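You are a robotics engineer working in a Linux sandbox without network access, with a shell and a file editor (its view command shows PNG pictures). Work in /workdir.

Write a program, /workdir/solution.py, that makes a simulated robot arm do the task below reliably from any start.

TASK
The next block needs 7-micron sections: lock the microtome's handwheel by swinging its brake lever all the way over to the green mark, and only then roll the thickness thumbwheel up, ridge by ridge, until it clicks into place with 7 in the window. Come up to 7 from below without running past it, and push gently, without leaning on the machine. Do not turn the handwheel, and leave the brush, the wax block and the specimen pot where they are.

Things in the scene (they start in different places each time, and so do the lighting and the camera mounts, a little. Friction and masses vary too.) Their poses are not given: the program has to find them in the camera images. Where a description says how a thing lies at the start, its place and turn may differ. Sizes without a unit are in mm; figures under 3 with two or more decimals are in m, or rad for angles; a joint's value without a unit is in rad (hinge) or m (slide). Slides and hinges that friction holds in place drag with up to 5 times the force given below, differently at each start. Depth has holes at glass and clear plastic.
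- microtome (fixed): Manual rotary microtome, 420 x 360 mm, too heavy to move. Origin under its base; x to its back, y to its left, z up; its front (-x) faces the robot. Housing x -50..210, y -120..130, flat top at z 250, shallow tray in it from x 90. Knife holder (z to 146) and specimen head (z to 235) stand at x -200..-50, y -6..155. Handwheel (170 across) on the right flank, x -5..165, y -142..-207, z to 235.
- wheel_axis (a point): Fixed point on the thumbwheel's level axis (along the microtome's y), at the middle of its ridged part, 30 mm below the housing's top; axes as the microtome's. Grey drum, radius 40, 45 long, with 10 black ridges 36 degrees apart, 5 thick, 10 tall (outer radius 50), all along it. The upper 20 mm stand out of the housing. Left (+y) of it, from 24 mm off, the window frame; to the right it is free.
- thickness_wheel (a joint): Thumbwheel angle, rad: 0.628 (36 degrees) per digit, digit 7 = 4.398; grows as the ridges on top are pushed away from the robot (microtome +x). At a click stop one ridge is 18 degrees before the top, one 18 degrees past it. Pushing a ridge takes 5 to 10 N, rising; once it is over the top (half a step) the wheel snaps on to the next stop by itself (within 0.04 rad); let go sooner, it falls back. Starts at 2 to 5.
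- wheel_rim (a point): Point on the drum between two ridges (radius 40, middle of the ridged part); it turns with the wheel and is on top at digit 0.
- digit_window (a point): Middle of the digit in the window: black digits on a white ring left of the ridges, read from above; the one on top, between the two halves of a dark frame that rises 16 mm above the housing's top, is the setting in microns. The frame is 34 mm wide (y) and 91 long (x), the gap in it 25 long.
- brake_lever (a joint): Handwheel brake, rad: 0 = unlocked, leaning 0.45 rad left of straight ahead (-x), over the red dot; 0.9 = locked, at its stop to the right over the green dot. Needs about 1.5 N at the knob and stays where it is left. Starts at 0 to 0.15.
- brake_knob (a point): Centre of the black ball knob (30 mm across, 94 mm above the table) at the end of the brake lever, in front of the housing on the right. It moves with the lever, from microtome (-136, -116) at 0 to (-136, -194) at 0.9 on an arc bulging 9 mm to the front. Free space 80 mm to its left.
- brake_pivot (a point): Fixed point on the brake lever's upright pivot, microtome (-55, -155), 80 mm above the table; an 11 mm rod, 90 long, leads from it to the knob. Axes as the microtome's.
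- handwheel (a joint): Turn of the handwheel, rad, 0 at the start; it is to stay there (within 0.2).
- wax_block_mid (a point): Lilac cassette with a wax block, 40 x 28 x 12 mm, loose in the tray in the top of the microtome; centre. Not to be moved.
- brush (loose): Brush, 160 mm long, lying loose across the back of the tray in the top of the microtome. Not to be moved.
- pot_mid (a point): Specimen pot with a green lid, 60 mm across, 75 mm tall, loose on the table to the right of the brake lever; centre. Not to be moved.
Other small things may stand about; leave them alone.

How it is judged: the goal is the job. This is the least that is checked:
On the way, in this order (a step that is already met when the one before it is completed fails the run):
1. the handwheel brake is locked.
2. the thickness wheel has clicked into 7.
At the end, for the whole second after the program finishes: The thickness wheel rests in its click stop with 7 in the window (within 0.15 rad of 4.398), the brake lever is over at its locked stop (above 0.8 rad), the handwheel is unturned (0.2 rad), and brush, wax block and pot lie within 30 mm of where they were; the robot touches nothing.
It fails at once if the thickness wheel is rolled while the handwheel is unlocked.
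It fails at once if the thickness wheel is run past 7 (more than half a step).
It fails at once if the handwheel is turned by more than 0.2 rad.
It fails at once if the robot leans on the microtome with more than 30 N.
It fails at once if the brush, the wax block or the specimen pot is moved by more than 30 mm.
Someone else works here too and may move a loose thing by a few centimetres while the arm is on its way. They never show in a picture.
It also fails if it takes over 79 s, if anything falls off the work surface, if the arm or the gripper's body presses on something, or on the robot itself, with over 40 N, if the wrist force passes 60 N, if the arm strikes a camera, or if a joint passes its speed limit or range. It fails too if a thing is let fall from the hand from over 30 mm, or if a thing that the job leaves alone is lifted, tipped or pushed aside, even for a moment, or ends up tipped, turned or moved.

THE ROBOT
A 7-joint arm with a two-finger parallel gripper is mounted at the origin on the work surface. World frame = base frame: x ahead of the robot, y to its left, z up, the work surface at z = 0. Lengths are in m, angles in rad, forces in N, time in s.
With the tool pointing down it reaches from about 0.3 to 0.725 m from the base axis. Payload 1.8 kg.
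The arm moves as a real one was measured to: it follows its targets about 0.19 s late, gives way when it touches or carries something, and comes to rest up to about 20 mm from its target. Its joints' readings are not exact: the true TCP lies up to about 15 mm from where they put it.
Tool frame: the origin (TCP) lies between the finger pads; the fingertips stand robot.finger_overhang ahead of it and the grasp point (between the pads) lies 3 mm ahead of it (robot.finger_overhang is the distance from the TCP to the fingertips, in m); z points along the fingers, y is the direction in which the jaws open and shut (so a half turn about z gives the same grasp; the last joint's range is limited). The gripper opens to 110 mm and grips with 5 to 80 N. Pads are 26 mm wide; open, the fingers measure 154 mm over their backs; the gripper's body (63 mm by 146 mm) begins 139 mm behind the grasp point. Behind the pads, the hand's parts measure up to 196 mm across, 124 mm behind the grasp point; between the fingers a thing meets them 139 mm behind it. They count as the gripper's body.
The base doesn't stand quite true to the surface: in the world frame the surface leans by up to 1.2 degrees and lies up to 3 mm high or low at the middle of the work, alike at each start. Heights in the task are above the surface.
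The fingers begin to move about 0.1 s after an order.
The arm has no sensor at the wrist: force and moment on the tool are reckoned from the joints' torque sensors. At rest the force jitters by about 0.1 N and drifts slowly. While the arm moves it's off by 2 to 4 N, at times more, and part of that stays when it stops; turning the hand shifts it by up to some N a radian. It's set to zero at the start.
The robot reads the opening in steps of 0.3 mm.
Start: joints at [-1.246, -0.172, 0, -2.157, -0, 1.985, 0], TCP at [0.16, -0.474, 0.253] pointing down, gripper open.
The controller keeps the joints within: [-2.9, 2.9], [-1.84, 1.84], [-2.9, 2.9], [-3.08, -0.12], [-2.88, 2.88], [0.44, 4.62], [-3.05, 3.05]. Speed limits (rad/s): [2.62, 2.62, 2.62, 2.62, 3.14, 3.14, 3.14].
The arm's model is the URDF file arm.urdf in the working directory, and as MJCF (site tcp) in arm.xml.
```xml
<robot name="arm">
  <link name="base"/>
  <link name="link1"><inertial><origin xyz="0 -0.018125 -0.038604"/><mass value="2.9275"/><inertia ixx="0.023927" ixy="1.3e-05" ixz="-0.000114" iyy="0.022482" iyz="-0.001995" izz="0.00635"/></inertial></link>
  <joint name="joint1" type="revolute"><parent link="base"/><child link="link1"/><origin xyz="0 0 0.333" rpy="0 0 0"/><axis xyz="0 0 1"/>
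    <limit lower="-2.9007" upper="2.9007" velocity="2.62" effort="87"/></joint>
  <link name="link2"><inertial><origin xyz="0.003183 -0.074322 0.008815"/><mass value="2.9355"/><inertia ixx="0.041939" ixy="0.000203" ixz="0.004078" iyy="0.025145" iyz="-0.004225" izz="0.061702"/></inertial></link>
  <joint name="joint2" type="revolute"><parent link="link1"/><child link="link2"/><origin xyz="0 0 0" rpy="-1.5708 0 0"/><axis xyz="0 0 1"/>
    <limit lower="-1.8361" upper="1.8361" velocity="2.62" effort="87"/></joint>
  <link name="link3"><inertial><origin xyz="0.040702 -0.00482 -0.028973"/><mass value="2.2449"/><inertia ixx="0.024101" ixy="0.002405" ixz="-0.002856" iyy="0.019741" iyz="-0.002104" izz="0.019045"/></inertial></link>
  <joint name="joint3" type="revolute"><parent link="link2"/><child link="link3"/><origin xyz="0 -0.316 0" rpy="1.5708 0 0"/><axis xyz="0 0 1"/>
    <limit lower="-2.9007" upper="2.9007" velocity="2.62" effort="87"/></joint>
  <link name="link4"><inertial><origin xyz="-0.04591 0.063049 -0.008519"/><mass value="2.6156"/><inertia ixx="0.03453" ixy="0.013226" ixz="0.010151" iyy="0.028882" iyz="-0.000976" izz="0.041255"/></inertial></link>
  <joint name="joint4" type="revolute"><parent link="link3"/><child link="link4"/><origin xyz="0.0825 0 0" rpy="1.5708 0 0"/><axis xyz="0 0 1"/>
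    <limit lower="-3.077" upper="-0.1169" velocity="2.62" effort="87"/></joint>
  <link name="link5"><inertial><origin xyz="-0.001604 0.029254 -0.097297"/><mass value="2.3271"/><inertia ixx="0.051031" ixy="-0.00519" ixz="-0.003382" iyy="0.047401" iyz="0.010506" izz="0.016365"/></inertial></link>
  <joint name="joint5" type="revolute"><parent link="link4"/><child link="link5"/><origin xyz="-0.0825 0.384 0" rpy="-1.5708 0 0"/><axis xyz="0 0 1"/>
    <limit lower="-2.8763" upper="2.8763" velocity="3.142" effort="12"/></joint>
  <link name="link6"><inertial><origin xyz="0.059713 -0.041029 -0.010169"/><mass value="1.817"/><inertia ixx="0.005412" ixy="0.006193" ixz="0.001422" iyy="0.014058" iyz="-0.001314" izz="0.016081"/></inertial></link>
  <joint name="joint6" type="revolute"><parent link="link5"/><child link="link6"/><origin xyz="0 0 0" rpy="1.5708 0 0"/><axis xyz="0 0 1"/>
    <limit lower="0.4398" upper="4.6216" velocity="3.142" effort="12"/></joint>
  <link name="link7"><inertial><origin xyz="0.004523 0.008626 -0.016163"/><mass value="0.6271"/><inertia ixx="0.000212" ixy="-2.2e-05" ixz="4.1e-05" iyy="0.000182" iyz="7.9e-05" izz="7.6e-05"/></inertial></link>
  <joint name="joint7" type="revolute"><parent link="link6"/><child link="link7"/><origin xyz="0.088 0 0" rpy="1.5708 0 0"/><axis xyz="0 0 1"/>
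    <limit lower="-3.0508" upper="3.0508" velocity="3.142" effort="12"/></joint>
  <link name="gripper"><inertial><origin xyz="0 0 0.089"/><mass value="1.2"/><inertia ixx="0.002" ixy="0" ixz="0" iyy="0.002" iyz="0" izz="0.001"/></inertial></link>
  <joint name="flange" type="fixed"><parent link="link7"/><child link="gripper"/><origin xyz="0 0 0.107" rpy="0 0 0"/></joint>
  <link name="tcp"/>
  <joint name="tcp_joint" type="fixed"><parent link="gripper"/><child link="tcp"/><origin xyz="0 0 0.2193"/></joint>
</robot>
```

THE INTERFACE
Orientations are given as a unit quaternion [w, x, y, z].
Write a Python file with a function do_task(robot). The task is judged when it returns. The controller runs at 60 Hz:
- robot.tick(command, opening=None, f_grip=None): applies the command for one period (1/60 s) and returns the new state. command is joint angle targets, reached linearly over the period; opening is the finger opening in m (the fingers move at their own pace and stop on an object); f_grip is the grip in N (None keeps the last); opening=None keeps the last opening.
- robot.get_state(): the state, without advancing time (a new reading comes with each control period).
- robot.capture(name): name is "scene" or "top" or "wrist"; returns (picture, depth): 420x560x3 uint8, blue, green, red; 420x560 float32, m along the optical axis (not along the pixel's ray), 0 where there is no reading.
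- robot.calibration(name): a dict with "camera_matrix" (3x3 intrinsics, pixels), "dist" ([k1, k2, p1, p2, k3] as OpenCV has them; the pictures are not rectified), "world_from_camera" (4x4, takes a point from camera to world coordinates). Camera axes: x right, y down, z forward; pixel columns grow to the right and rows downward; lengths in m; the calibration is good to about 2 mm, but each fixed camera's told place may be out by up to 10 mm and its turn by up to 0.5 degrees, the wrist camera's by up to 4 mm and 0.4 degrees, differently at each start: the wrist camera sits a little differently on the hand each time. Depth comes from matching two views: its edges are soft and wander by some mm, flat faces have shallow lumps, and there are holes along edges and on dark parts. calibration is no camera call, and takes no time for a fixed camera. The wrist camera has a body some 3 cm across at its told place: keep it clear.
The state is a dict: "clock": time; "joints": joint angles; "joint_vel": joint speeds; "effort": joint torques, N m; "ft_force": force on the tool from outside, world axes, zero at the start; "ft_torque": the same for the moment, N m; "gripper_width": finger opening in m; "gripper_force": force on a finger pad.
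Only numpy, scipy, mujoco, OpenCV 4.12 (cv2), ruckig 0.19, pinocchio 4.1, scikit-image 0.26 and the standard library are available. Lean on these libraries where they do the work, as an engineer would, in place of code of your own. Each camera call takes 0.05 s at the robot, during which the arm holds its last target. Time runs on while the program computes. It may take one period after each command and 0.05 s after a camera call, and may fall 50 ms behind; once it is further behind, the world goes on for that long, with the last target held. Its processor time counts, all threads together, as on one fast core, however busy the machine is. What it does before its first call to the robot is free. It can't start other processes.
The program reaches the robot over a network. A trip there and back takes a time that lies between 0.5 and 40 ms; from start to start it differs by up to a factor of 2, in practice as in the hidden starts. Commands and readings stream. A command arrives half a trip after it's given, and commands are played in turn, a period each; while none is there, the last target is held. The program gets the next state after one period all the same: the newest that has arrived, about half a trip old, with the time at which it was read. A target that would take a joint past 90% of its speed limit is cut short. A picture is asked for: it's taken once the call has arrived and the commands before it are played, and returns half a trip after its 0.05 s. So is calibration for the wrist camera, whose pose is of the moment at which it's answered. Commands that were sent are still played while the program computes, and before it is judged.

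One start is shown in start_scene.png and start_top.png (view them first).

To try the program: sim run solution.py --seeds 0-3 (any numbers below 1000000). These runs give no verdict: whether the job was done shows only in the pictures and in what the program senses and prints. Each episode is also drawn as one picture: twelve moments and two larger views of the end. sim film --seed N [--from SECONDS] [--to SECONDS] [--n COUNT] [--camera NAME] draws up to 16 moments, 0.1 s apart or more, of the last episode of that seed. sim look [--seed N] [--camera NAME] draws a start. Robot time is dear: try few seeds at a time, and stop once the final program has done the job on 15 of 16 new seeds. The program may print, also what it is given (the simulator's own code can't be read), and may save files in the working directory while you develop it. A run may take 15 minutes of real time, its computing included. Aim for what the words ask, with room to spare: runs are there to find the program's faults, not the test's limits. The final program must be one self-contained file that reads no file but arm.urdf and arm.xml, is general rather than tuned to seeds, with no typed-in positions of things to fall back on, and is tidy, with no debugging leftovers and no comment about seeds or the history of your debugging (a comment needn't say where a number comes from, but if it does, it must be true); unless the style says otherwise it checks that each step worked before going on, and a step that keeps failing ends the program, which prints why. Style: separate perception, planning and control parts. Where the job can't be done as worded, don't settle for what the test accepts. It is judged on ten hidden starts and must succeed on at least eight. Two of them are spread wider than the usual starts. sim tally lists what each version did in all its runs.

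View /workdir/start_scene.png

View /workdir/start_top.png

```bash
cd /workdir; ls -la; cat arm.xml; sim --help; nproc
```

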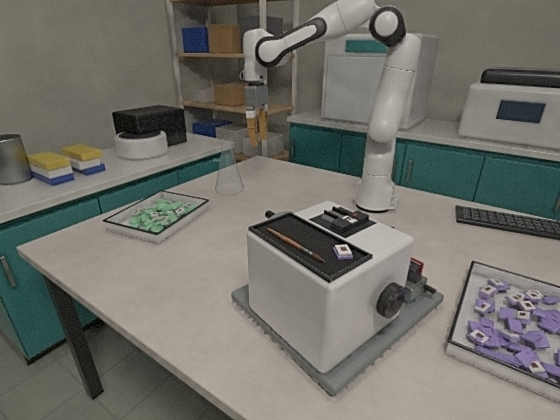

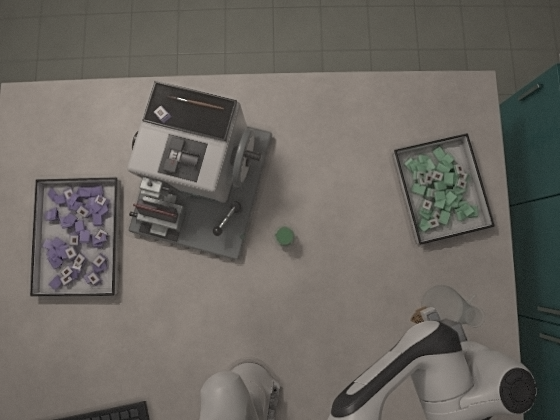

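```text
total 660
drwxr-xr-x  3 agent agent   4096 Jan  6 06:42 .
drwxr-xr-x 23 root  root    4096 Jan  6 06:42 ..
-rw-r--r--  1 agent agent   3548 Jan  1  1970 arm.urdf
-rw-r--r--  1 agent agent   2521 Jan  1  1970 arm.xml
drwxr-xr-x  2 agent agent   4096 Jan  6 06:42 pics
-rw-r--r--  1 agent agent 355324 Jan  1  1970 start_scene.png
-rw-r--r--  1 agent agent 294940 Jan  1  1970 start_top.png
<mujoco model="arm">
  <compiler angle="radian" eulerseq="XYZ"/>
  <worldbody>
    <body name="link1" pos="0 0 0.333" euler="0 0 0">
      <joint name="joint1" axis="0 0 1" range="-2.9007 2.9007" armature="0.0796"/>
      <inertial pos="0 -0.018125 -0.038604" mass="2.9275" fullinertia="0.023927 0.022482 0.00635 1.3e-05 -0.000114 -0.001995"/>
      <body name="link2" pos="0 0 0" euler="-1.5708 0 0">
        <joint name="joint2" axis="0 0 1" range="-1.8361 1.8361" armature="0.0638"/>
        <inertial pos="0.003183 -0.074322 0.008815" mass="2.9355" fullinertia="0.041939 0.025145 0.061702 0.000203 0.004078 -0.004225"/>
        <body name="link3" pos="0 -0.316 0" euler="1.5708 0 0">
          <joint name="joint3" axis="0 0 1" range="-2.9007 2.9007" armature="0.0486"/>
          <inertial pos="0.040702 -0.00482 -0.028973" mass="2.2449" fullinertia="0.024101 0.019741 0.019045 0.002405 -0.002856 -0.002104"/>
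          <body name="link4" pos="0.0825 0 0" euler="1.5708 0 0">
            <joint name="joint4" axis="0 0 1" range="-3.077 -0.1169" armature="0.003"/>
            <inertial pos="-0.04591 0.063049 -0.008519" mass="2.6156" fullinertia="0.03453 0.028882 0.041255 0.013226 0.010151 -0.000976"/>
            <body name="link5" pos="-0.0825 0.384 0" euler="-1.5708 0 0">
              <joint name="joint5" axis="0 0 1" range="-2.8763 2.8763" armature="0.0366"/>
              <inertial pos="-0.001604 0.029254 -0.097297" mass="2.3271" fullinertia="0.051031 0.047401 0.016365 -0.00519 -0.003382 0.010506"/>
              <body name="link6" pos="0 0 0" euler="1.5708 0 0">
                <joint name="joint6" axis="0 0 1" range="0.4398 4.6216" armature="0.018"/>
                <inertial pos="0.059713 -0.041029 -0.010169" mass="1.817" fullinertia="0.005412 0.014058 0.016081 0.006193 0.001422 -0.001314"/>
                <body name="link7" pos="0.088 0 0" euler="1.5708 0 0">
                  <joint name="joint7" axis="0 0 1" range="-3.0508 3.0508" armature="0.0182"/>
                  <inertial pos="0.004523 0.008626 -0.016163" mass="0.6271" fullinertia="0.000212 0.000182 7.6e-05 -2.2e-05 4.1e-05 7.9e-05"/>
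                  <body name="gripper" pos="0 0 0.107" euler="0 0 0">
                    <inertial pos="0 0 0.089" mass="1.2" diaginertia="0.002 0.002 0.001"/>
                    <site name="tcp" pos="0 0 0.2193"/>
                  </body>
                </body>
              </body>
            </body>
          </body>
        </body>
      </body>
    </body>
  </worldbody>
</mujoco>usage: sim [-h] {run,look,film,tally} ...

positional arguments:
  {run,look,film,tally}

options:
  -h, --help            show this help message and exit
4
```

```bash
cd /workdir; for c in run look film tally; do sim $c --help; done; ls pics; sim tally; python3 -c "import sys;print(sys.version)"; python3 -c "import matplotlib"
```

```bash
cd /workdir; python3 -c "
import cv2
a=cv2.imread('start_top.png')[60:290,100:330];b=cv2.imread('start_scene.png')[170:400,220:450]
cv2.imwrite('/tmp/z.png',cv2.resize(cv2.hconcat([a,b]),None,fx=4,fy=4,interpolation=cv2.INTER_CUBIC))"
```

View /tmp/z.png

```text
usage: sim run [-h] [--seeds SEEDS] [--film] program

positional arguments:
  program

options:
  -h, --help     show this help message and exit
  --seeds SEEDS
  --film
usage: sim look [-h] [--seed SEED] [--camera CAMERA]

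options:
  -h, --help       show this help message and exit
  --seed SEED
  --camera CAMERA
usage: sim film [-h] [--seed SEED] [--from START] [--to STOP] [--n N]
                [--camera CAMERA]

options:
  -h, --help       show this help message and exit
  --seed SEED
  --from START
  --to STOP
  --n N
  --camera CAMERA
usage: sim tally [-h] [program]

positional arguments:
  program

options:
  -h, --help  show this help message and exit
no runs yet
3.13.15 (main, Aug  5 2026, 12:25:43) [GCC 15.3.0]
Traceback (most recent call last):
  File "<string>", line 1, in <module>
    import matplotlib
ModuleNotFoundError: No module named 'matplotlib'
```

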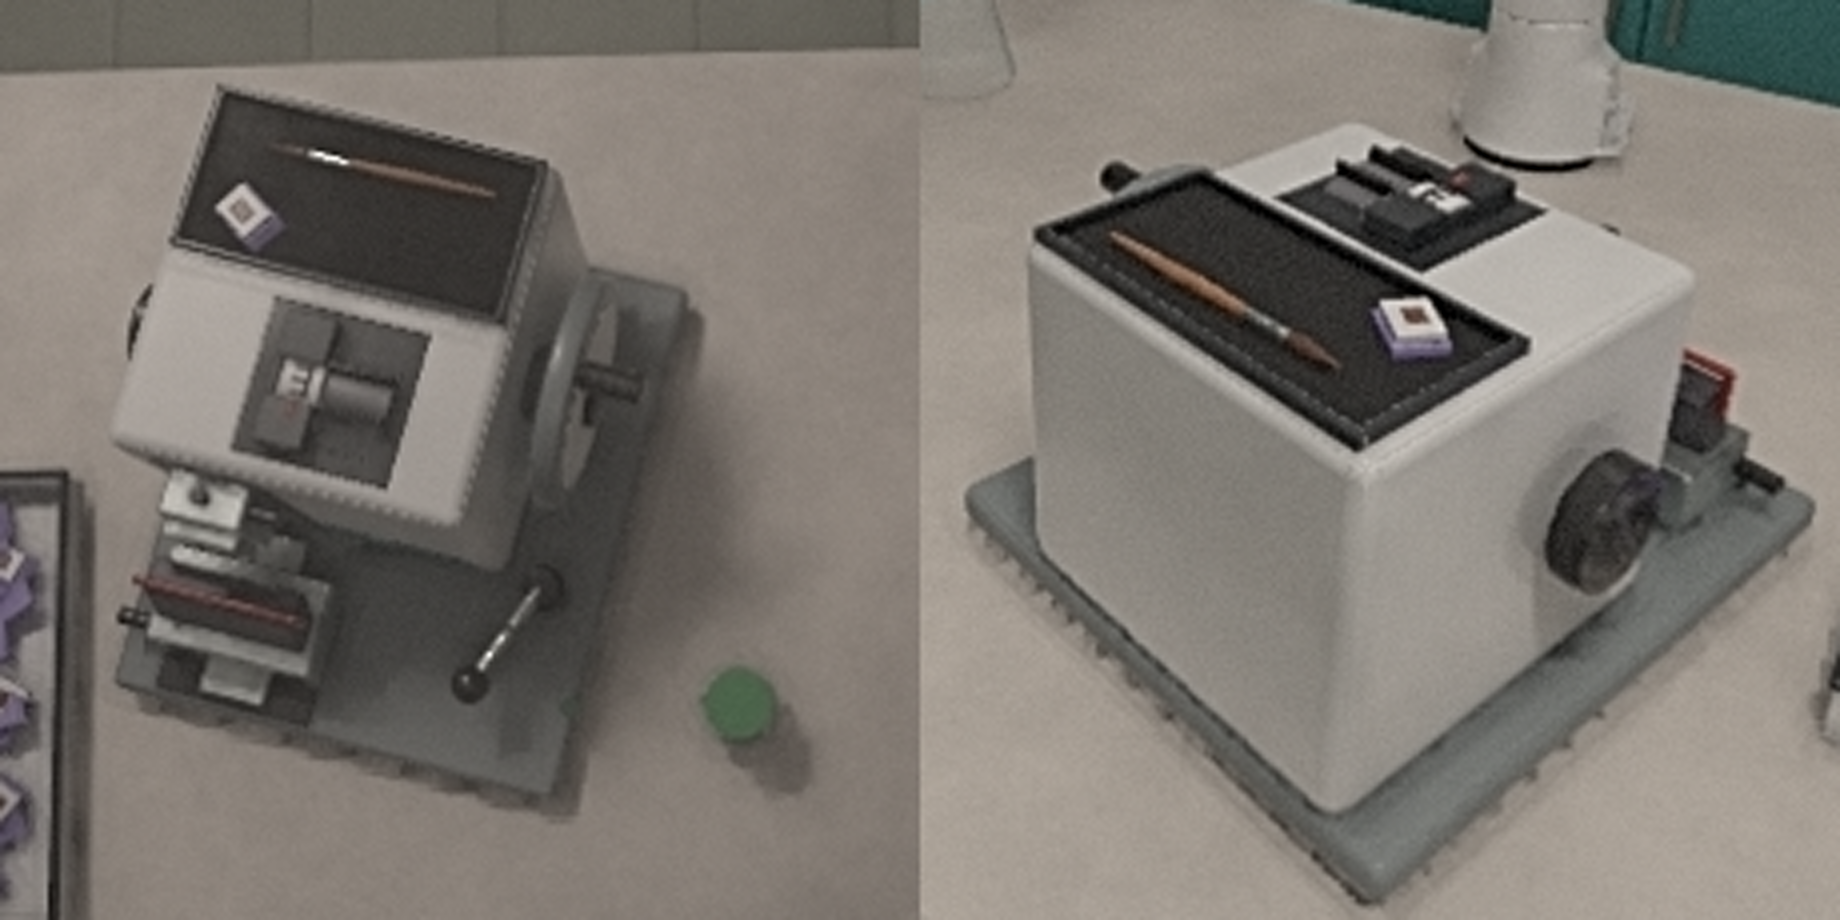

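```bash
cd /workdir; sim look --seed 0 --camera wrist; for s in 1 2 3 4 5 6; do sim look --seed $s --camera top; done; ls pics
```

```text
picture: /workdir/pics/look_1.png
picture: /workdir/pics/look_2.png
picture: /workdir/pics/look_3.png
picture: /workdir/pics/look_4.png
picture: /workdir/pics/look_5.png
picture: /workdir/pics/look_6.png
picture: /workdir/pics/look_7.png
look_1.png
look_2.png
look_3.png
look_4.png
look_5.png
look_6.png
look_7.png
```

```bash
cd /workdir; python3 -c "
import cv2
I=[cv2.imread(f'pics/look_{i}.png') for i in range(1,8)]
print([i.shape for i in I])
cv2.imwrite('/tmp/z.png',cv2.vconcat([cv2.hconcat(I[1:4]),cv2.hconcat(I[4:7])]))"
```

View /tmp/z.png

View /workdir/pics/look_1.png

```text
[(420, 560, 3), (420, 560, 3), (420, 560, 3), (420, 560, 3), (420, 560, 3), (420, 560, 3), (420, 560, 3)]
```

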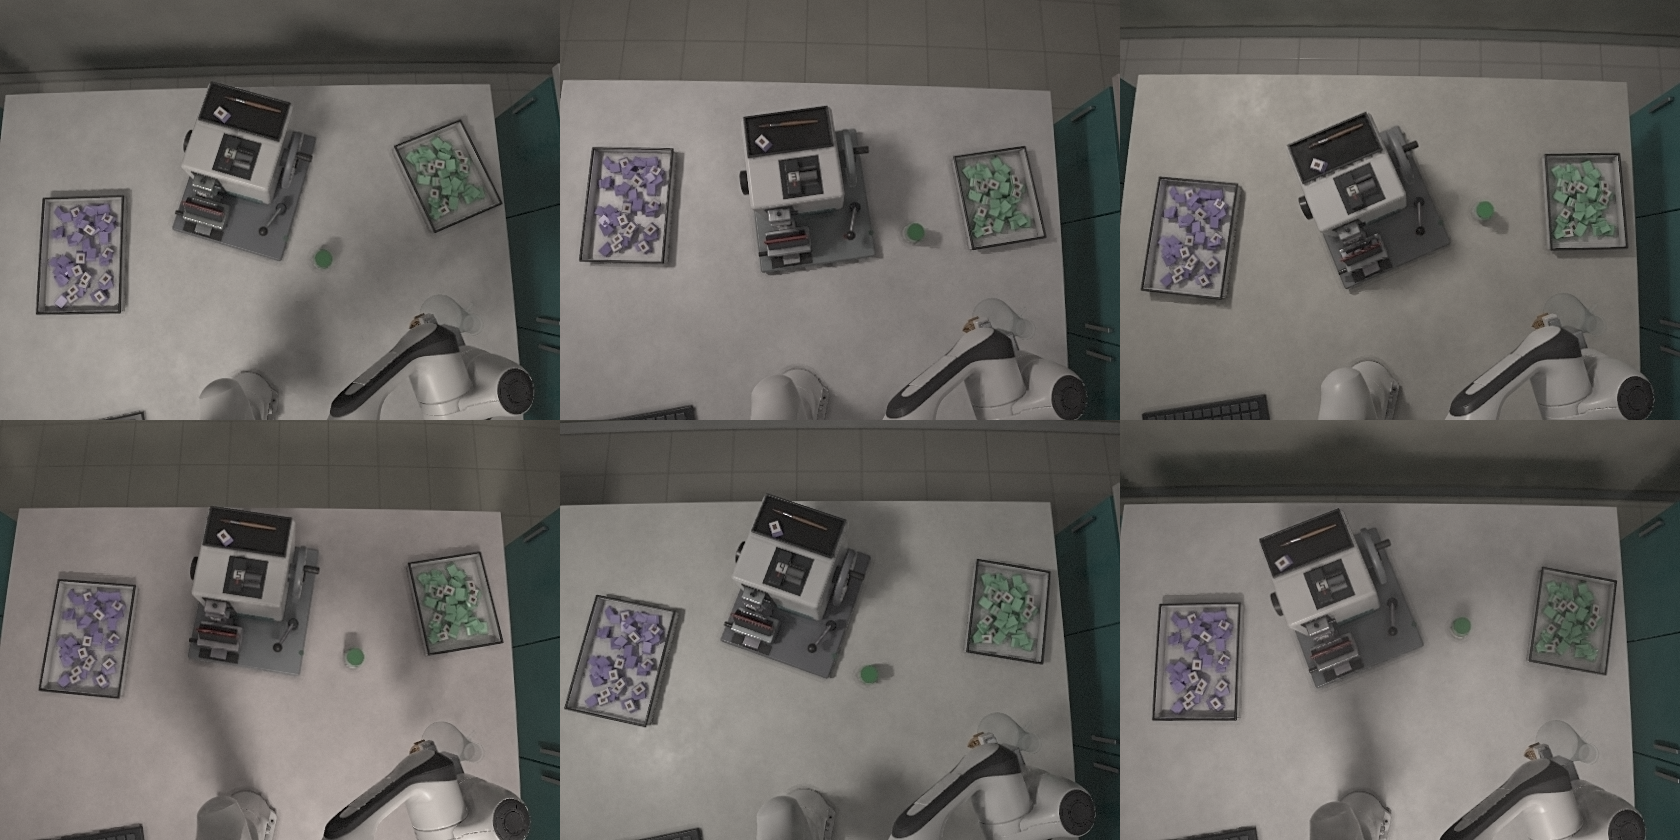

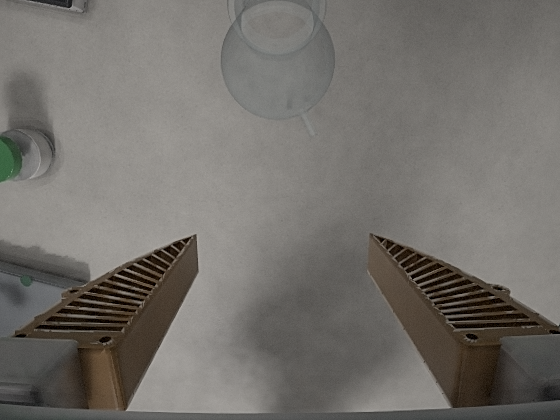

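```bash
cd /workdir; mkdir -p dev data; cat > dev/probe0.py <<'E'
import numpy as np, pickle, os, time
def do_task(robot):
    out={}
    s=robot.get_state(); print(s, robot.finger_overhang, [a for a in dir(robot) if not a.startswith('_')])
    for n in ['top','scene','wrist']:
        out[n]=(robot.capture(n),robot.calibration(n))
    q=np.array(s['joints'])
    for i in range(70): s=robot.tick(q,0.0,20)
    out['closed']=(robot.capture('wrist'),robot.calibration('wrist')); out['s']=s
    print(s)
    k=len([f for f in os.listdir('/workdir/data') if f.startswith('p0')])
    pickle.dump(out,open(f'/workdir/data/p0_{time.time_ns()}.pkl','wb'))
E
sim run dev/probe0.py --seeds 0-3; ls data
```

```text
seed 0: ran (2.71 s)
  peaks (forces smoothed over 0.04 s; joint_speed as a share of its limit): {'wrist_N': 0.12, 'joint_speed': 0.0}
  printed:
    {'clock': 0.0, 'joints': array([-1.24600306e+00, -1.70345331e-01, -8.73638555e-06, -2.15782746e+00,
           -4.64767215e-08,  1.98542836e+00,  6.14388305e-06]), 'joint_vel': array([-1.15446642e-03, -3.07330081e-04, -6.15974079e-04, -5.68485136e-05,
            6.69858856e-04,  1.48629164e-03,  1.35403395e-04]), 'effort': array([-4.90540355e-01, -2.77081494e+01, -7.34143805e-01,  2.52646965e+01,
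            7.29917224e-01,  2.64801718e+00,  1.64123133e-02]), 'ft_force': array([0., 0., 0.]), 'ft_torque': array([-0.00195474, -0.0012644 , -0.00294024]), 'gripper_force': 0.0, 'gripper_width': 0.110446} 0.022 ['PlanningError', 'calibration', 'capture', 'finger_overhang', 'get_state', 'tick']
    {'clock': 1.3417, 'joints': array([-1.24599974e+00, -1.69479248e-01, -1.10857684e-05, -2.15827128e+00,
           -9.87281095e-08,  1.98543779e+00,  3.26677480e-06]), 'joint_vel': array([7.25347376e-04, 5.60513170e-05, 5.01686648e-04, 4.90362526e-04,
           1.85550273e-04, 3.27492822e-04, 1.76754833e-04]), 'effort': array([ -0.31281012, -27.76140053,  -0.56854458,  24.98014091,
             0.78182288,   2.39688379,  -0.03790656]), 'ft_force': array([ 0.14669967, -1.02318071, -0.43910897]), 'ft_torque': array([-0.1781924,  0.0186876, -0.0455612]), 'gripper_force': 0.0, 'gripper_width': 0.000343}
seed 1: ran (2.71 s)
  peaks (forces smoothed over 0.04 s; joint_speed as a share of its limit): {'wrist_N': 0.13, 'joint_speed': 0.0}
  printed:
    {'clock': 0.0, 'joints': array([-1.24599914e+00, -1.70341733e-01, -1.42123629e-05, -2.15783137e+00,
            1.06273643e-06,  1.98543875e+00, -1.61730696e-06]), 'joint_vel': array([-0.00099313,  0.00010241,  0.00148898,  0.00089761,  0.00080835,
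            0.00064883,  0.00045149]), 'effort': array([-4.90022101e-01, -2.77042931e+01, -7.32289939e-01,  2.52692870e+01,
            7.33352370e-01,  2.64949827e+00,  1.63519339e-02]), 'ft_force': array([0., 0., 0.]), 'ft_torque': array([ 0.00290145, -0.00663839,  0.00196404]), 'gripper_force': 0.0, 'gripper_width': 0.110446} 0.022 ['PlanningError', 'calibration', 'capture', 'finger_overhang', 'get_state', 'tick']
    {'clock': 1.3417, 'joints': array([-1.24599851e+00, -1.69475616e-01, -1.76967287e-05, -2.15827609e+00,
           -7.22117216e-06,  1.98544345e+00,  8.00607862e-06]), 'joint_vel': array([-0.00012144,  0.00089211, -0.00052778,  0.00078023, -0.00111213,
           -0.00072144, -0.000844  ]), 'effort': array([-5.82795897e-01, -2.73310716e+01, -8.36007791e-01,  2.50346362e+01,
            7.26018106e-01,  2.62644494e+00,  2.04392071e-02]), 'ft_force': array([0.01665075, 0.44371175, 0.45677117]), 'ft_torque': array([-0.01743069,  0.00321436,  0.00794241]), 'gripper_force': 0.0, 'gripper_width': 0.000343}
seed 2: ran (2.73 s)
  peaks (forces smoothed over 0.04 s; joint_speed as a share of its limit): {'wrist_N': 0.11, 'joint_speed': 0.0}
  printed:
    {'clock': 0.0, 'joints': array([-1.24599385e+00, -1.70341598e-01, -1.16869397e-05, -2.15782783e+00,
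           -3.20929824e-06,  1.98544190e+00,  9.99529667e-07]), 'joint_vel': array([ 6.36595726e-04,  5.42610746e-04,  9.58944089e-04, -8.61187223e-04,
            6.72153134e-04,  8.58728616e-05,  1.10445374e-04]), 'effort': array([-4.90609924e-01, -2.77078327e+01, -7.38053489e-01,  2.52646545e+01,
            7.30973699e-01,  2.64827890e+00,  1.22411113e-02]), 'ft_force': array([0., 0., 0.]), 'ft_torque': array([ 0.00073072,  0.00381222, -0.00207628]), 'gripper_force': 0.0, 'gripper_width': 0.110446} 0.022 ['PlanningError', 'calibration', 'capture', 'finger_overhang', 'get_state', 'tick']
    {'clock': 1.3583, 'joints': array([-1.24599646e+00, -1.69471623e-01, -1.51893967e-05, -2.15826700e+00,
            2.17227689e-06,  1.98543520e+00, -1.36333909e-06]), 'joint_vel': array([ 0.00016593,  0.0007643 , -0.00036151,  0.0003982 ,  0.00067663,
           -0.0002801 ,  0.00020207]), 'effort': array([-8.98565594e-01, -2.73097521e+01, -1.17097797e+00,  2.47634145e+01,
            7.64015959e-01,  2.54110188e+00,  2.69122958e-02]), 'ft_force': array([ 0.71097543, -0.15250837,  0.71273828]), 'ft_torque': array([-0.02429481,  0.08091432,  0.01773747]), 'gripper_force': 0.0, 'gripper_width': 0.000343}
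seed 3: ran (2.71 s)
  peaks (forces smoothed over 0.04 s; joint_speed as a share of its limit): {'wrist_N': 0.12, 'joint_speed': 0.0}
  printed:
    {'clock': 0.0, 'joints': array([-1.24599766e+00, -1.70342305e-01, -1.56087934e-05, -2.15782827e+00,
            6.34750867e-06,  1.98543668e+00,  2.23769491e-06]), 'joint_vel': array([ 6.06895404e-05,  7.60359680e-04,  8.00291642e-05, -6.04304781e-04,
            1.37627191e-04, -8.59944942e-04, -3.34331345e-05]), 'effort': array([-4.86694771e-01, -2.77061859e+01, -7.36040156e-01,  2.52611327e+01,
            7.30873443e-01,  2.65051720e+00,  1.71567610e-02]), 'ft_force': array([0., 0., 0.]), 'ft_torque': array([-0.00193104, -0.0026845 , -0.00410507]), 'gripper_force': 0.0, 'gripper_width': 0.110446} 0.022 ['PlanningError', 'calibration', 'capture', 'finger_overhang', 'get_state', 'tick']
    {'clock': 1.3417, 'joints': array([-1.24599937e+00, -1.69478904e-01, -1.81282460e-05, -2.15826997e+00,
           -2.00931032e-06,  1.98543780e+00,  2.42772689e-06]), 'joint_vel': array([ 5.59697206e-04, -9.53736885e-04,  6.90434205e-05,  8.62769954e-04,
           -1.43456749e-04, -5.83432857e-04,  6.09016319e-04]), 'effort': array([-2.35499261e-01, -2.78683197e+01, -4.86502694e-01,  2.50433787e+01,
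            7.80553586e-01,  2.48103963e+00,  1.22284821e-03]), 'ft_force': array([-0.04316974, -1.11564595, -0.21454592]), 'ft_torque': array([-0.06320362,  0.01294387, -0.00801012]), 'gripper_force': 0.0, 'gripper_width': 0.000343}
seed 0 drawn, picture: /workdir/pics/film_4_0.png
seed 1 drawn, picture: /workdir/pics/film_4_1.png
seed 2 drawn, picture: /workdir/pics/film_4_2.png
seed 3 drawn, picture: /workdir/pics/film_4_3.png
4 run
p0_1799217803896935446.pkl
p0_1799217804156202022.pkl
p0_1799217804157121793.pkl
p0_1799217804158577254.pkl
```

```bash
cd /workdir; cat > dev/v0.py <<'E'
import numpy as np,pickle,glob,cv2,mujoco
np.set_printoptions(precision=4,suppress=True,linewidth=150)
m=mujoco.MjModel.from_xml_path('arm.xml');d=mujoco.MjData(m)
def cloud(cap,cal):
    img,dep=cap
    v,u=np.mgrid[:420,:560]
    r=cv2.undistortPoints(np.stack([u,v],-1).reshape(-1,1,2).astype(np.float32),np.array(cal['camera_matrix']),np.array(cal['dist'])).reshape(420,560,2)
    P=np.dstack([r*dep[...,None],dep]);T=np.array(cal['world_from_camera'])
    return P@T[:3,:3].T+T[:3,3],P
if __name__=='__main__':
  rows=[]
  for f in sorted(glob.glob('data/p0*')):
    o=pickle.load(open(f,'rb'))
    d.qpos[:]=o['s']['joints'];mujoco.mj_kinematics(m,d)
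    T=np.eye(4);T[:3,:3]=d.site_xmat[0].reshape(3,3);T[:3,3]=d.site_xpos[0]
    if not rows:
        for n in ['top','scene','wrist']: print(n,o[n][1])
        print(T)
    print(np.linalg.inv(T)@o['closed'][1]['world_from_camera'])
    W,_=cloud(*o['top'])
    z=cv2.applyColorMap(np.clip(W[...,2]/.3*255,0,255).astype(np.uint8),cv2.COLORMAP_TURBO);z[o['top'][0][1]==0]=0
    dd=o['closed'][0][1]
    w=cv2.applyColorMap(np.clip(dd/.5*255,0,255).astype(np.uint8),cv2.COLORMAP_TURBO);w[dd==0]=0
    rows.append(cv2.hconcat([z,o['closed'][0][0],w]))
  cv2.imwrite('/tmp/z.png',cv2.vconcat(rows[:3]))
E
python3 dev/v0.py
```

View /tmp/z.png

View /workdir/pics/film_4_0.png

```text
top {'camera_matrix': array([[412.8636,   0.    , 285.1768],
       [  0.    , 412.8636, 203.8242],
       [  0.    ,   0.    ,   1.    ]]), 'dist': array([-0.0596,  0.    ,  0.    ,  0.    ,  0.    ]), 'world_from_camera': array([[ 0.0132, -0.9831,  0.1828,  0.3473],
       [-0.9995, -0.0184, -0.0268, -0.0978],
       [ 0.0298, -0.1824, -0.9828,  1.3178],
       [ 0.    ,  0.    ,  0.    ,  1.    ]])}
scene {'camera_matrix': array([[336.6794,   0.    , 280.5354],
       [  0.    , 336.6794, 209.6509],
       [  0.    ,   0.    ,   1.    ]]), 'dist': array([-0.0185,  0.    ,  0.    ,  0.    ,  0.    ]), 'world_from_camera': array([[-0.5933,  0.3829, -0.7081,  1.2559],
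       [ 0.8043,  0.2439, -0.5419,  0.4069],
       [-0.0348, -0.891 , -0.4527,  0.5945],
       [ 0.    ,  0.    ,  0.    ,  1.    ]])}
wrist {'camera_matrix': array([[361.4791,   0.    , 278.2443],
       [  0.    , 361.4791, 211.5364],
       [  0.    ,   0.    ,   1.    ]]), 'dist': array([-0.0761,  0.    ,  0.    ,  0.    ,  0.    ]), 'world_from_camera': array([[-0.9478, -0.3102, -0.0746,  0.1849],
       [-0.319 ,  0.9207,  0.2249, -0.5464],
       [-0.001 ,  0.237 , -0.9715,  0.4514],
       [ 0.    ,  0.    ,  0.    ,  1.    ]])}
[[ 0.3191 -0.9477 -0.0011  0.1594]
 [-0.9477 -0.3191  0.0032 -0.4732]
 [-0.0034 -0.     -1.      0.2513]
 [ 0.      0.      0.      1.    ]]
[[-0.0001 -0.972  -0.235   0.0768]
 [ 1.      0.0001 -0.001  -0.0009]
 [ 0.001  -0.235   0.972  -0.1996]
 [ 0.      0.      0.      1.    ]]
[[-0.0001 -0.972  -0.235   0.0768]
 [ 1.      0.0001 -0.001  -0.0009]
 [ 0.001  -0.235   0.972  -0.1996]
 [ 0.      0.      0.      1.    ]]
[[-0.0001 -0.972  -0.235   0.0768]
 [ 1.      0.0001 -0.001  -0.0009]
 [ 0.001  -0.235   0.972  -0.1996]
 [ 0.      0.      0.      1.    ]]
[[-0.0001 -0.972  -0.235   0.0768]
 [ 1.      0.0001 -0.001  -0.0009]
 [ 0.001  -0.235   0.972  -0.1996]
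 [ 0.      0.      0.      1.    ]]
```

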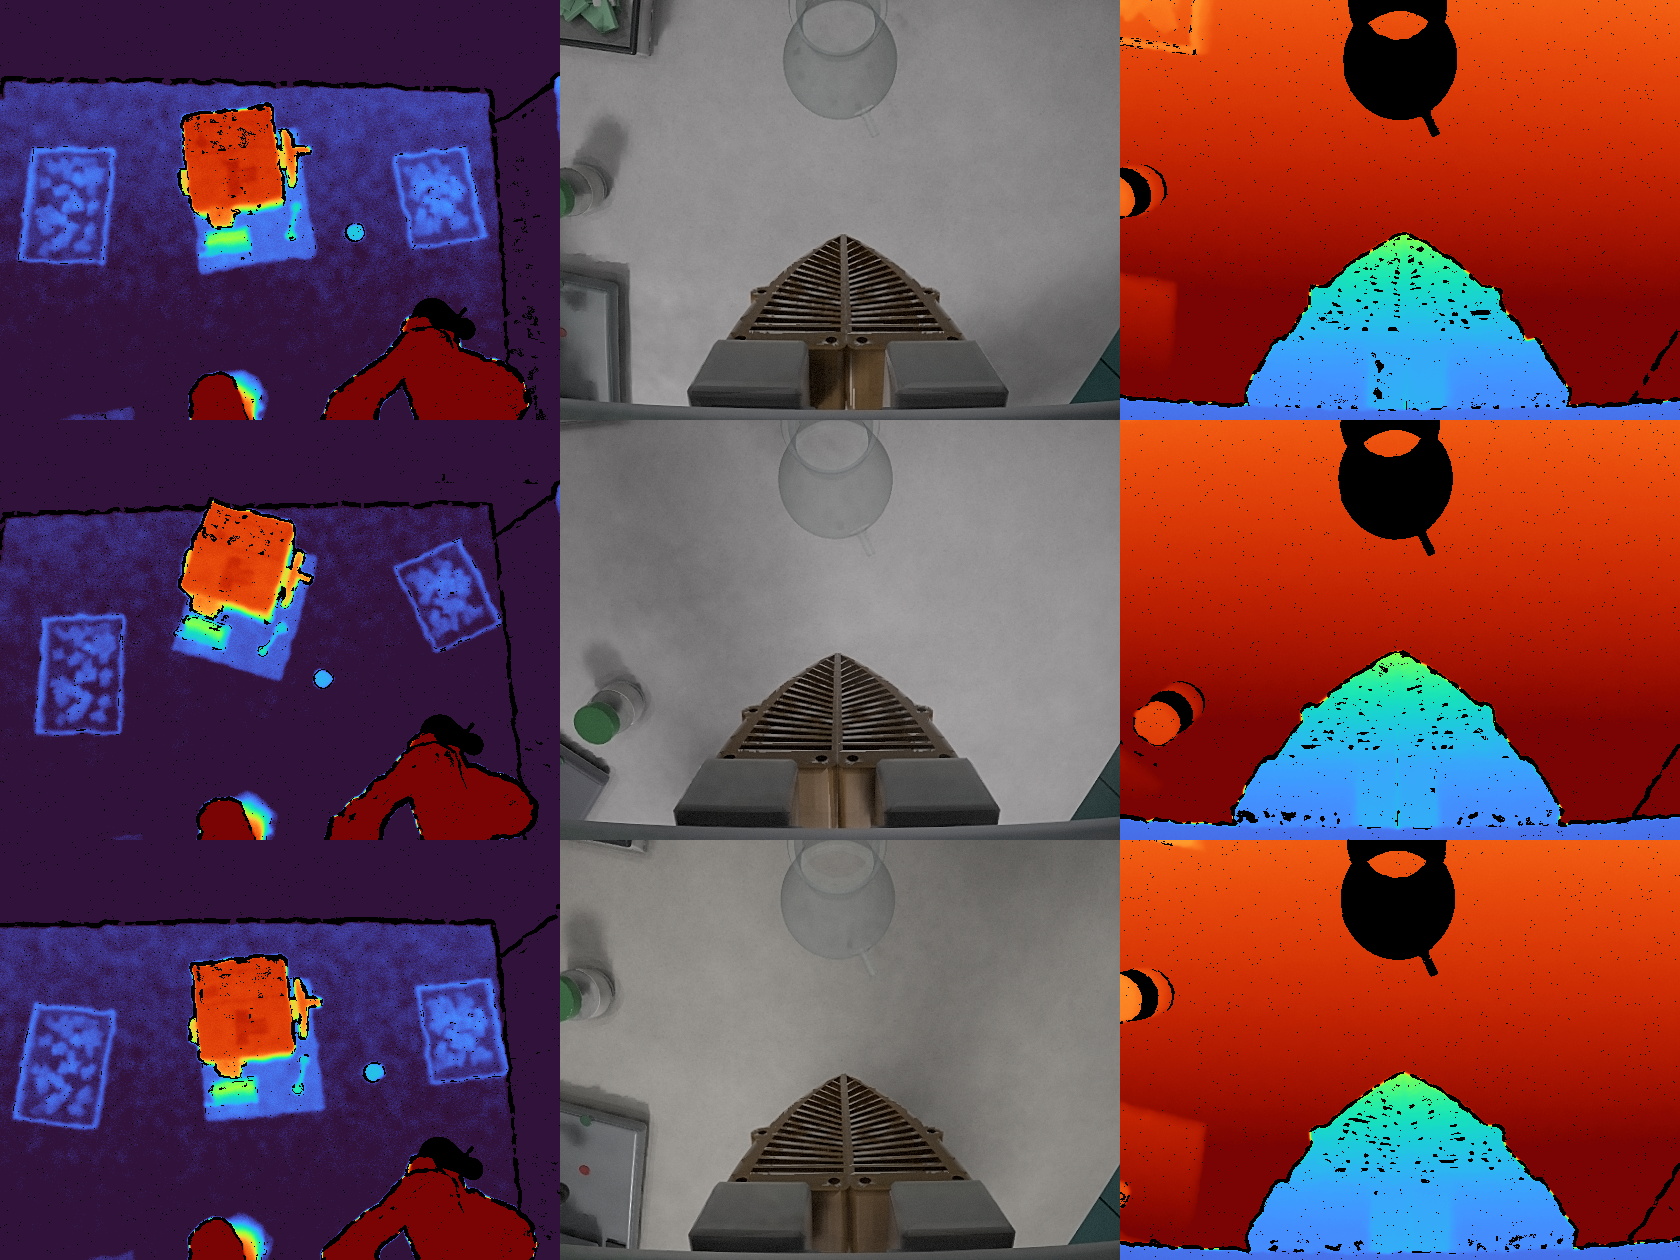

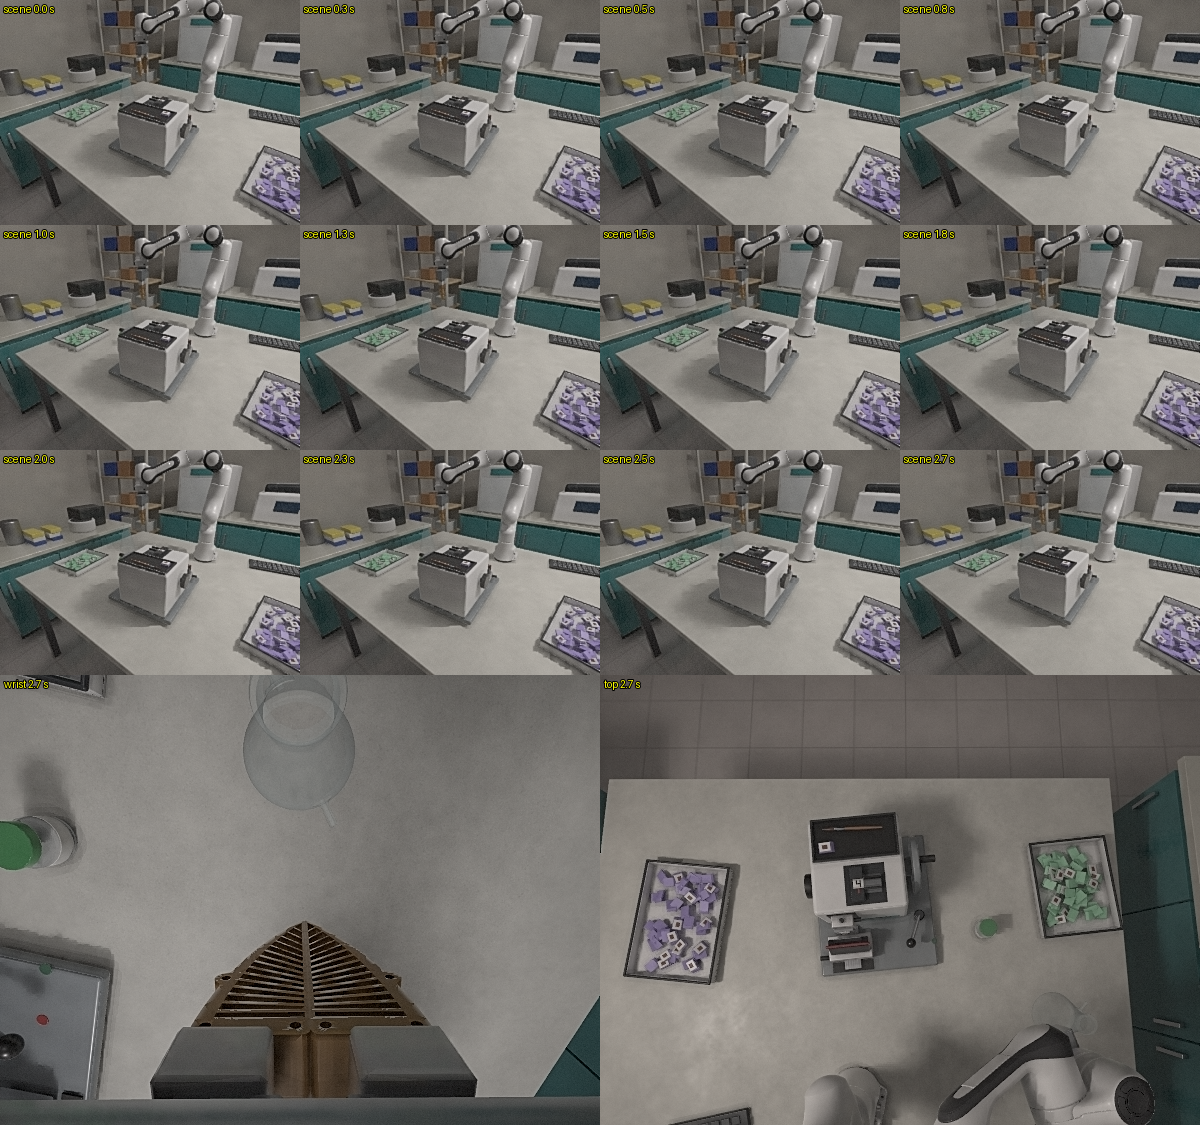

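```bash
cd /workdir; cat > dev/lib.py <<'E'
import numpy as np, cv2, mujoco, pickle, time
from scipy.spatial.transform import Rotation as Rot
np.set_printoptions(precision=4,suppress=True,linewidth=150)
DT=1/60
m=mujoco.MjModel.from_xml_path('/workdir/arm.xml');d=mujoco.MjData(m)
def fk(q):
    d.qpos[:]=q;mujoco.mj_kinematics(m,d);mujoco.mj_comPos(m,d)
    J=np.zeros((6,7));mujoco.mj_jacSite(m,d,J[:3],J[3:],0)
    return d.site_xpos[0].copy(),d.site_xmat[0].reshape(3,3).copy(),J
def ik(p,R,q,n=30):
    q=q.copy()
    for _ in range(n):
        p0,R0,J=fk(q);e=np.r_[p-p0,Rot.from_matrix(R@R0.T).as_rotvec()]
        J=J.copy();J[:,2]=0
        q+=np.clip(J.T@np.linalg.solve(J@J.T+1e-5*np.eye(6),e),-.3,.3)
        if np.abs(e).max()<1e-5:break
    return q
def cloud(cap,cal):
    img,dep=cap
    v,u=np.mgrid[:420,:560]
    r=cv2.undistortPoints(np.stack([u,v],-1).reshape(-1,1,2).astype(np.float32),np.array(cal['camera_matrix']),np.array(cal['dist'])).reshape(420,560,2)
    P=np.dstack([r*dep[...,None],dep]);T=np.array(cal['world_from_camera'])
    return P@T[:3,:3].T+T[:3,3]
def coarse(cap,cal):
    W=cloud(cap,cal);ok=(cap[1]>0)&(W[...,2]>.225)&(W[...,2]<.30)&(W[...,0]>.25)
    c=.005;o=np.array([.2,-.6]);g=np.zeros((200,240),np.uint8)
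    ij=((W[ok][:,:2]-o)/c).astype(int);k=(ij>=0).all(1)&(ij<g.shape).all(1)
    g[ij[k,0],ij[k,1]]=1
    g=cv2.morphologyEx(g,cv2.MORPH_CLOSE,np.ones((3,3)))
    g=cv2.morphologyEx(g,cv2.MORPH_OPEN,cv2.getStructuringElement(cv2.MORPH_ELLIPSE,(21,21)))
    n,l,st,_=cv2.connectedComponentsWithStats(g);b=1+st[1:,4].argmax()
    (cx,cy),sz,a=cv2.minAreaRect(np.argwhere(l==b).astype(np.float32))
    yaw=np.radians((a+45)%90-45);R=Rot.from_euler('z',yaw).as_matrix()
    p=np.r_[o+(np.array([cx,cy])+.5)*c,0]-R@[.08,.005,0]
    print('coarse',p,np.degrees(yaw),np.array(sz)*c)
    return p,R,yaw
def down(yaw): return Rot.from_euler('z',yaw).as_matrix()@np.diag([1.,-1,-1])
E
cat > dev/probe1.py <<'E'
exec(open('/workdir/dev/lib.py').read())
def do_task(robot):
    out={'log':[],'caps':[]}
    s=robot.get_state();S={'q':np.array(s['joints'])}
    def tick(q,w=0.0):
        s=robot.tick(q,w,30);S['q']=q;out['log'].append((q.copy(),s));return s
    def goj(q1,T,w=0.0):
        q0=S['q']
        for t in np.linspace(0,1,int(T*60))[1:]: tick(q0+(q1-q0)*(10*t**3-15*t**4+6*t**5),w)
    def hold(T,w=0.0):
        for _ in range(int(T*60)): s=tick(S['q'],w)
        return s
    def cap(name,w=0.0):
        s=hold(.7,w);out['caps'].append((name,robot.capture('wrist'),robot.calibration('wrist'),s))
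        print(name,'err',(fk(s['joints'])[0]-fk(S['q'])[0])*1000,s['joints']-S['q'],s['ft_force'])
    out['top']=(robot.capture('top'),robot.calibration('top'))
    p,R,yaw=coarse(*out['top']);out['pose']=(p,R,yaw)
    p0,R0,_=fk(S['q'])
    goj(ik(p0+[0,0,.12],R0,S['q']),1.)
    k=p+R@[-.145,-.14,.33]
    goj(ik(k,down(yaw),S['q']),2.2,.05);cap('lever_hi',.05)
    k=p+R@[-.145,-.14,.17]
    goj(ik(k,down(yaw),S['q']),1.5,.05);cap('lever_lo',.05)
    k=p+R@[-.145,-.14,.35]
    goj(ik(k,down(yaw),S['q']),1.2)
    k=p+R@[.0,-.03,.36]
    goj(ik(k,down(yaw+np.pi/2),S['q']),1.8);cap('wheel_hi')
    k=p+R@[.0,-.03,.315]
    goj(ik(k,down(yaw+np.pi/2),S['q']),1.);cap('wheel_lo')
    out['i0']=len(out['log'])
    for dv in ([.03,0,0],[-.03,0,0],[0,0,.02],[0,0,-.02]):
        k1=k+R@dv
        for t in np.linspace(0,1,80): tick(ik(k+(k1-k)*t,down(yaw+np.pi/2),S['q']))
        k=k1;cap('w')
    pickle.dump(out,open(f'/workdir/data/p1_{time.time_ns()}.pkl','wb'))
E
python3 -c "
exec(open('dev/lib.py').read())
import glob
for f in sorted(glob.glob('data/p0*')): coarse(*pickle.load(open(f,'rb'))['top'])
"; sim run dev/probe1.py --seeds 0-1
```

```text
coarse [0.5877 0.0017 0.    ] 8.972626686096191 [0.2828 0.2501]
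coarse [0.6442 0.0319 0.    ] -14.620872497558592 [0.2579 0.2718]
coarse [ 0.5595 -0.0363  0.    ] 6.709836959838867 [0.2693 0.2503]
coarse [0.5354 0.0148 0.    ] 25.201122283935547 [0.2773 0.2555]
seed 0: ran (21.43 s)
  peaks (forces smoothed over 0.04 s; joint_speed as a share of its limit): {'wrist_N': 1.69, 'joint_speed': 0.41}
  printed:
    coarse [ 0.5595 -0.0363  0.    ] 6.709836959838867 [0.2693 0.2503]
    lever_hi err [ 1.8993  0.666  -3.5008] [-0.0027  0.0262  0.0058  0.0217  0.     -0.0171  0.0237] [-7.8307 -2.4029 -0.4577]
    lever_lo err [-1.8313  2.2012 -2.1739] [-0.0027  0.0083  0.0058  0.0065  0.     -0.0135  0.0236] [-5.9355 -2.6999 -1.0832]
    wheel_hi err [-0.8013  1.5565 -6.985 ] [-0.0033 -0.0171  0.0058 -0.0412  0.      0.0351  0.0235] [ -3.7403 -10.7786  -0.8527]
    wheel_lo err [-2.6297  1.7703 -3.2234] [-0.0033  0.0111  0.0058  0.0096  0.     -0.0177  0.0234] [-5.1838 -9.646  -2.0154]
    w err [-6.4026  0.71   -6.059 ] [-0.0058 -0.0154  0.0058 -0.0341  0.      0.0135  0.0118] [-5.311  -9.7656 -1.1711]
    w err [ 4.2534  3.0647 -5.5168] [ 0.0059  0.028   0.0003  0.0237  0.     -0.0106  0.0234] [-3.1223 -9.3873 -1.752 ]
    w err [  4.813    3.0008 -10.4987] [ 0.0059  0.0076  0.0003 -0.0188  0.      0.032   0.0234] [ -5.1302 -11.194   -3.3553]
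    w err [-2.9454  3.8616 -2.0373] [ 0.0059  0.0081  0.0003  0.0086  0.     -0.0186  0.0234] [-2.3921 -7.7166  0.5826]
seed 1: ran (21.43 s)
  peaks (forces smoothed over 0.04 s; joint_speed as a share of its limit): {'wrist_N': 1.69, 'joint_speed': 0.46}
  printed:
    coarse [0.6442 0.0319 0.    ] -14.620872497558592 [0.2579 0.2718]
    lever_hi err [ 1.659  -0.7185 -3.3755] [-0.0081  0.0259  0.0074  0.0215  0.     -0.0161 -0.0136] [ 2.0811  4.8839 -0.5641]
    lever_lo err [-2.3169 -0.2678 -2.068 ] [-0.0081  0.0081  0.0074  0.0064  0.     -0.0124 -0.0136] [0.7335 3.639  0.7158]
    wheel_hi err [-0.4531  1.3511 -6.1798] [-0.005  -0.019   0.0074 -0.0451  0.      0.0361  0.0232] [-2.2494  7.3943  0.9357]
    wheel_lo err [-1.1423  1.4092 -3.9969] [-0.005   0.0159  0.0074  0.0159  0.     -0.0173  0.0231] [-0.9964  6.0857 -0.6377]
    w err [-1.8479  4.0227 -5.9825] [ 0.0066 -0.0186 -0.0006 -0.0442  0.      0.0325  0.0254] [-0.9443  7.798   0.1789]
    w err [ 3.8718 -0.5916 -5.7933] [-0.0004  0.0307 -0.0006  0.0318  0.     -0.0159  0.0138] [-2.5642  6.4525 -0.9008]
    w err [  5.2918  -0.5838 -10.3094] [-0.0004  0.007  -0.0006 -0.0182  0.      0.0324  0.0138] [-1.6794  7.7542 -0.1185]
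    w err [-1.7513 -0.6134 -2.8275] [-0.0004  0.013  -0.0006  0.0147  0.     -0.0183  0.0138] [-2.4732  5.6433  0.1494]
seed 0 drawn, picture: /workdir/pics/film_6_0.png
seed 1 drawn, picture: /workdir/pics/film_6_1.png
2 run
```

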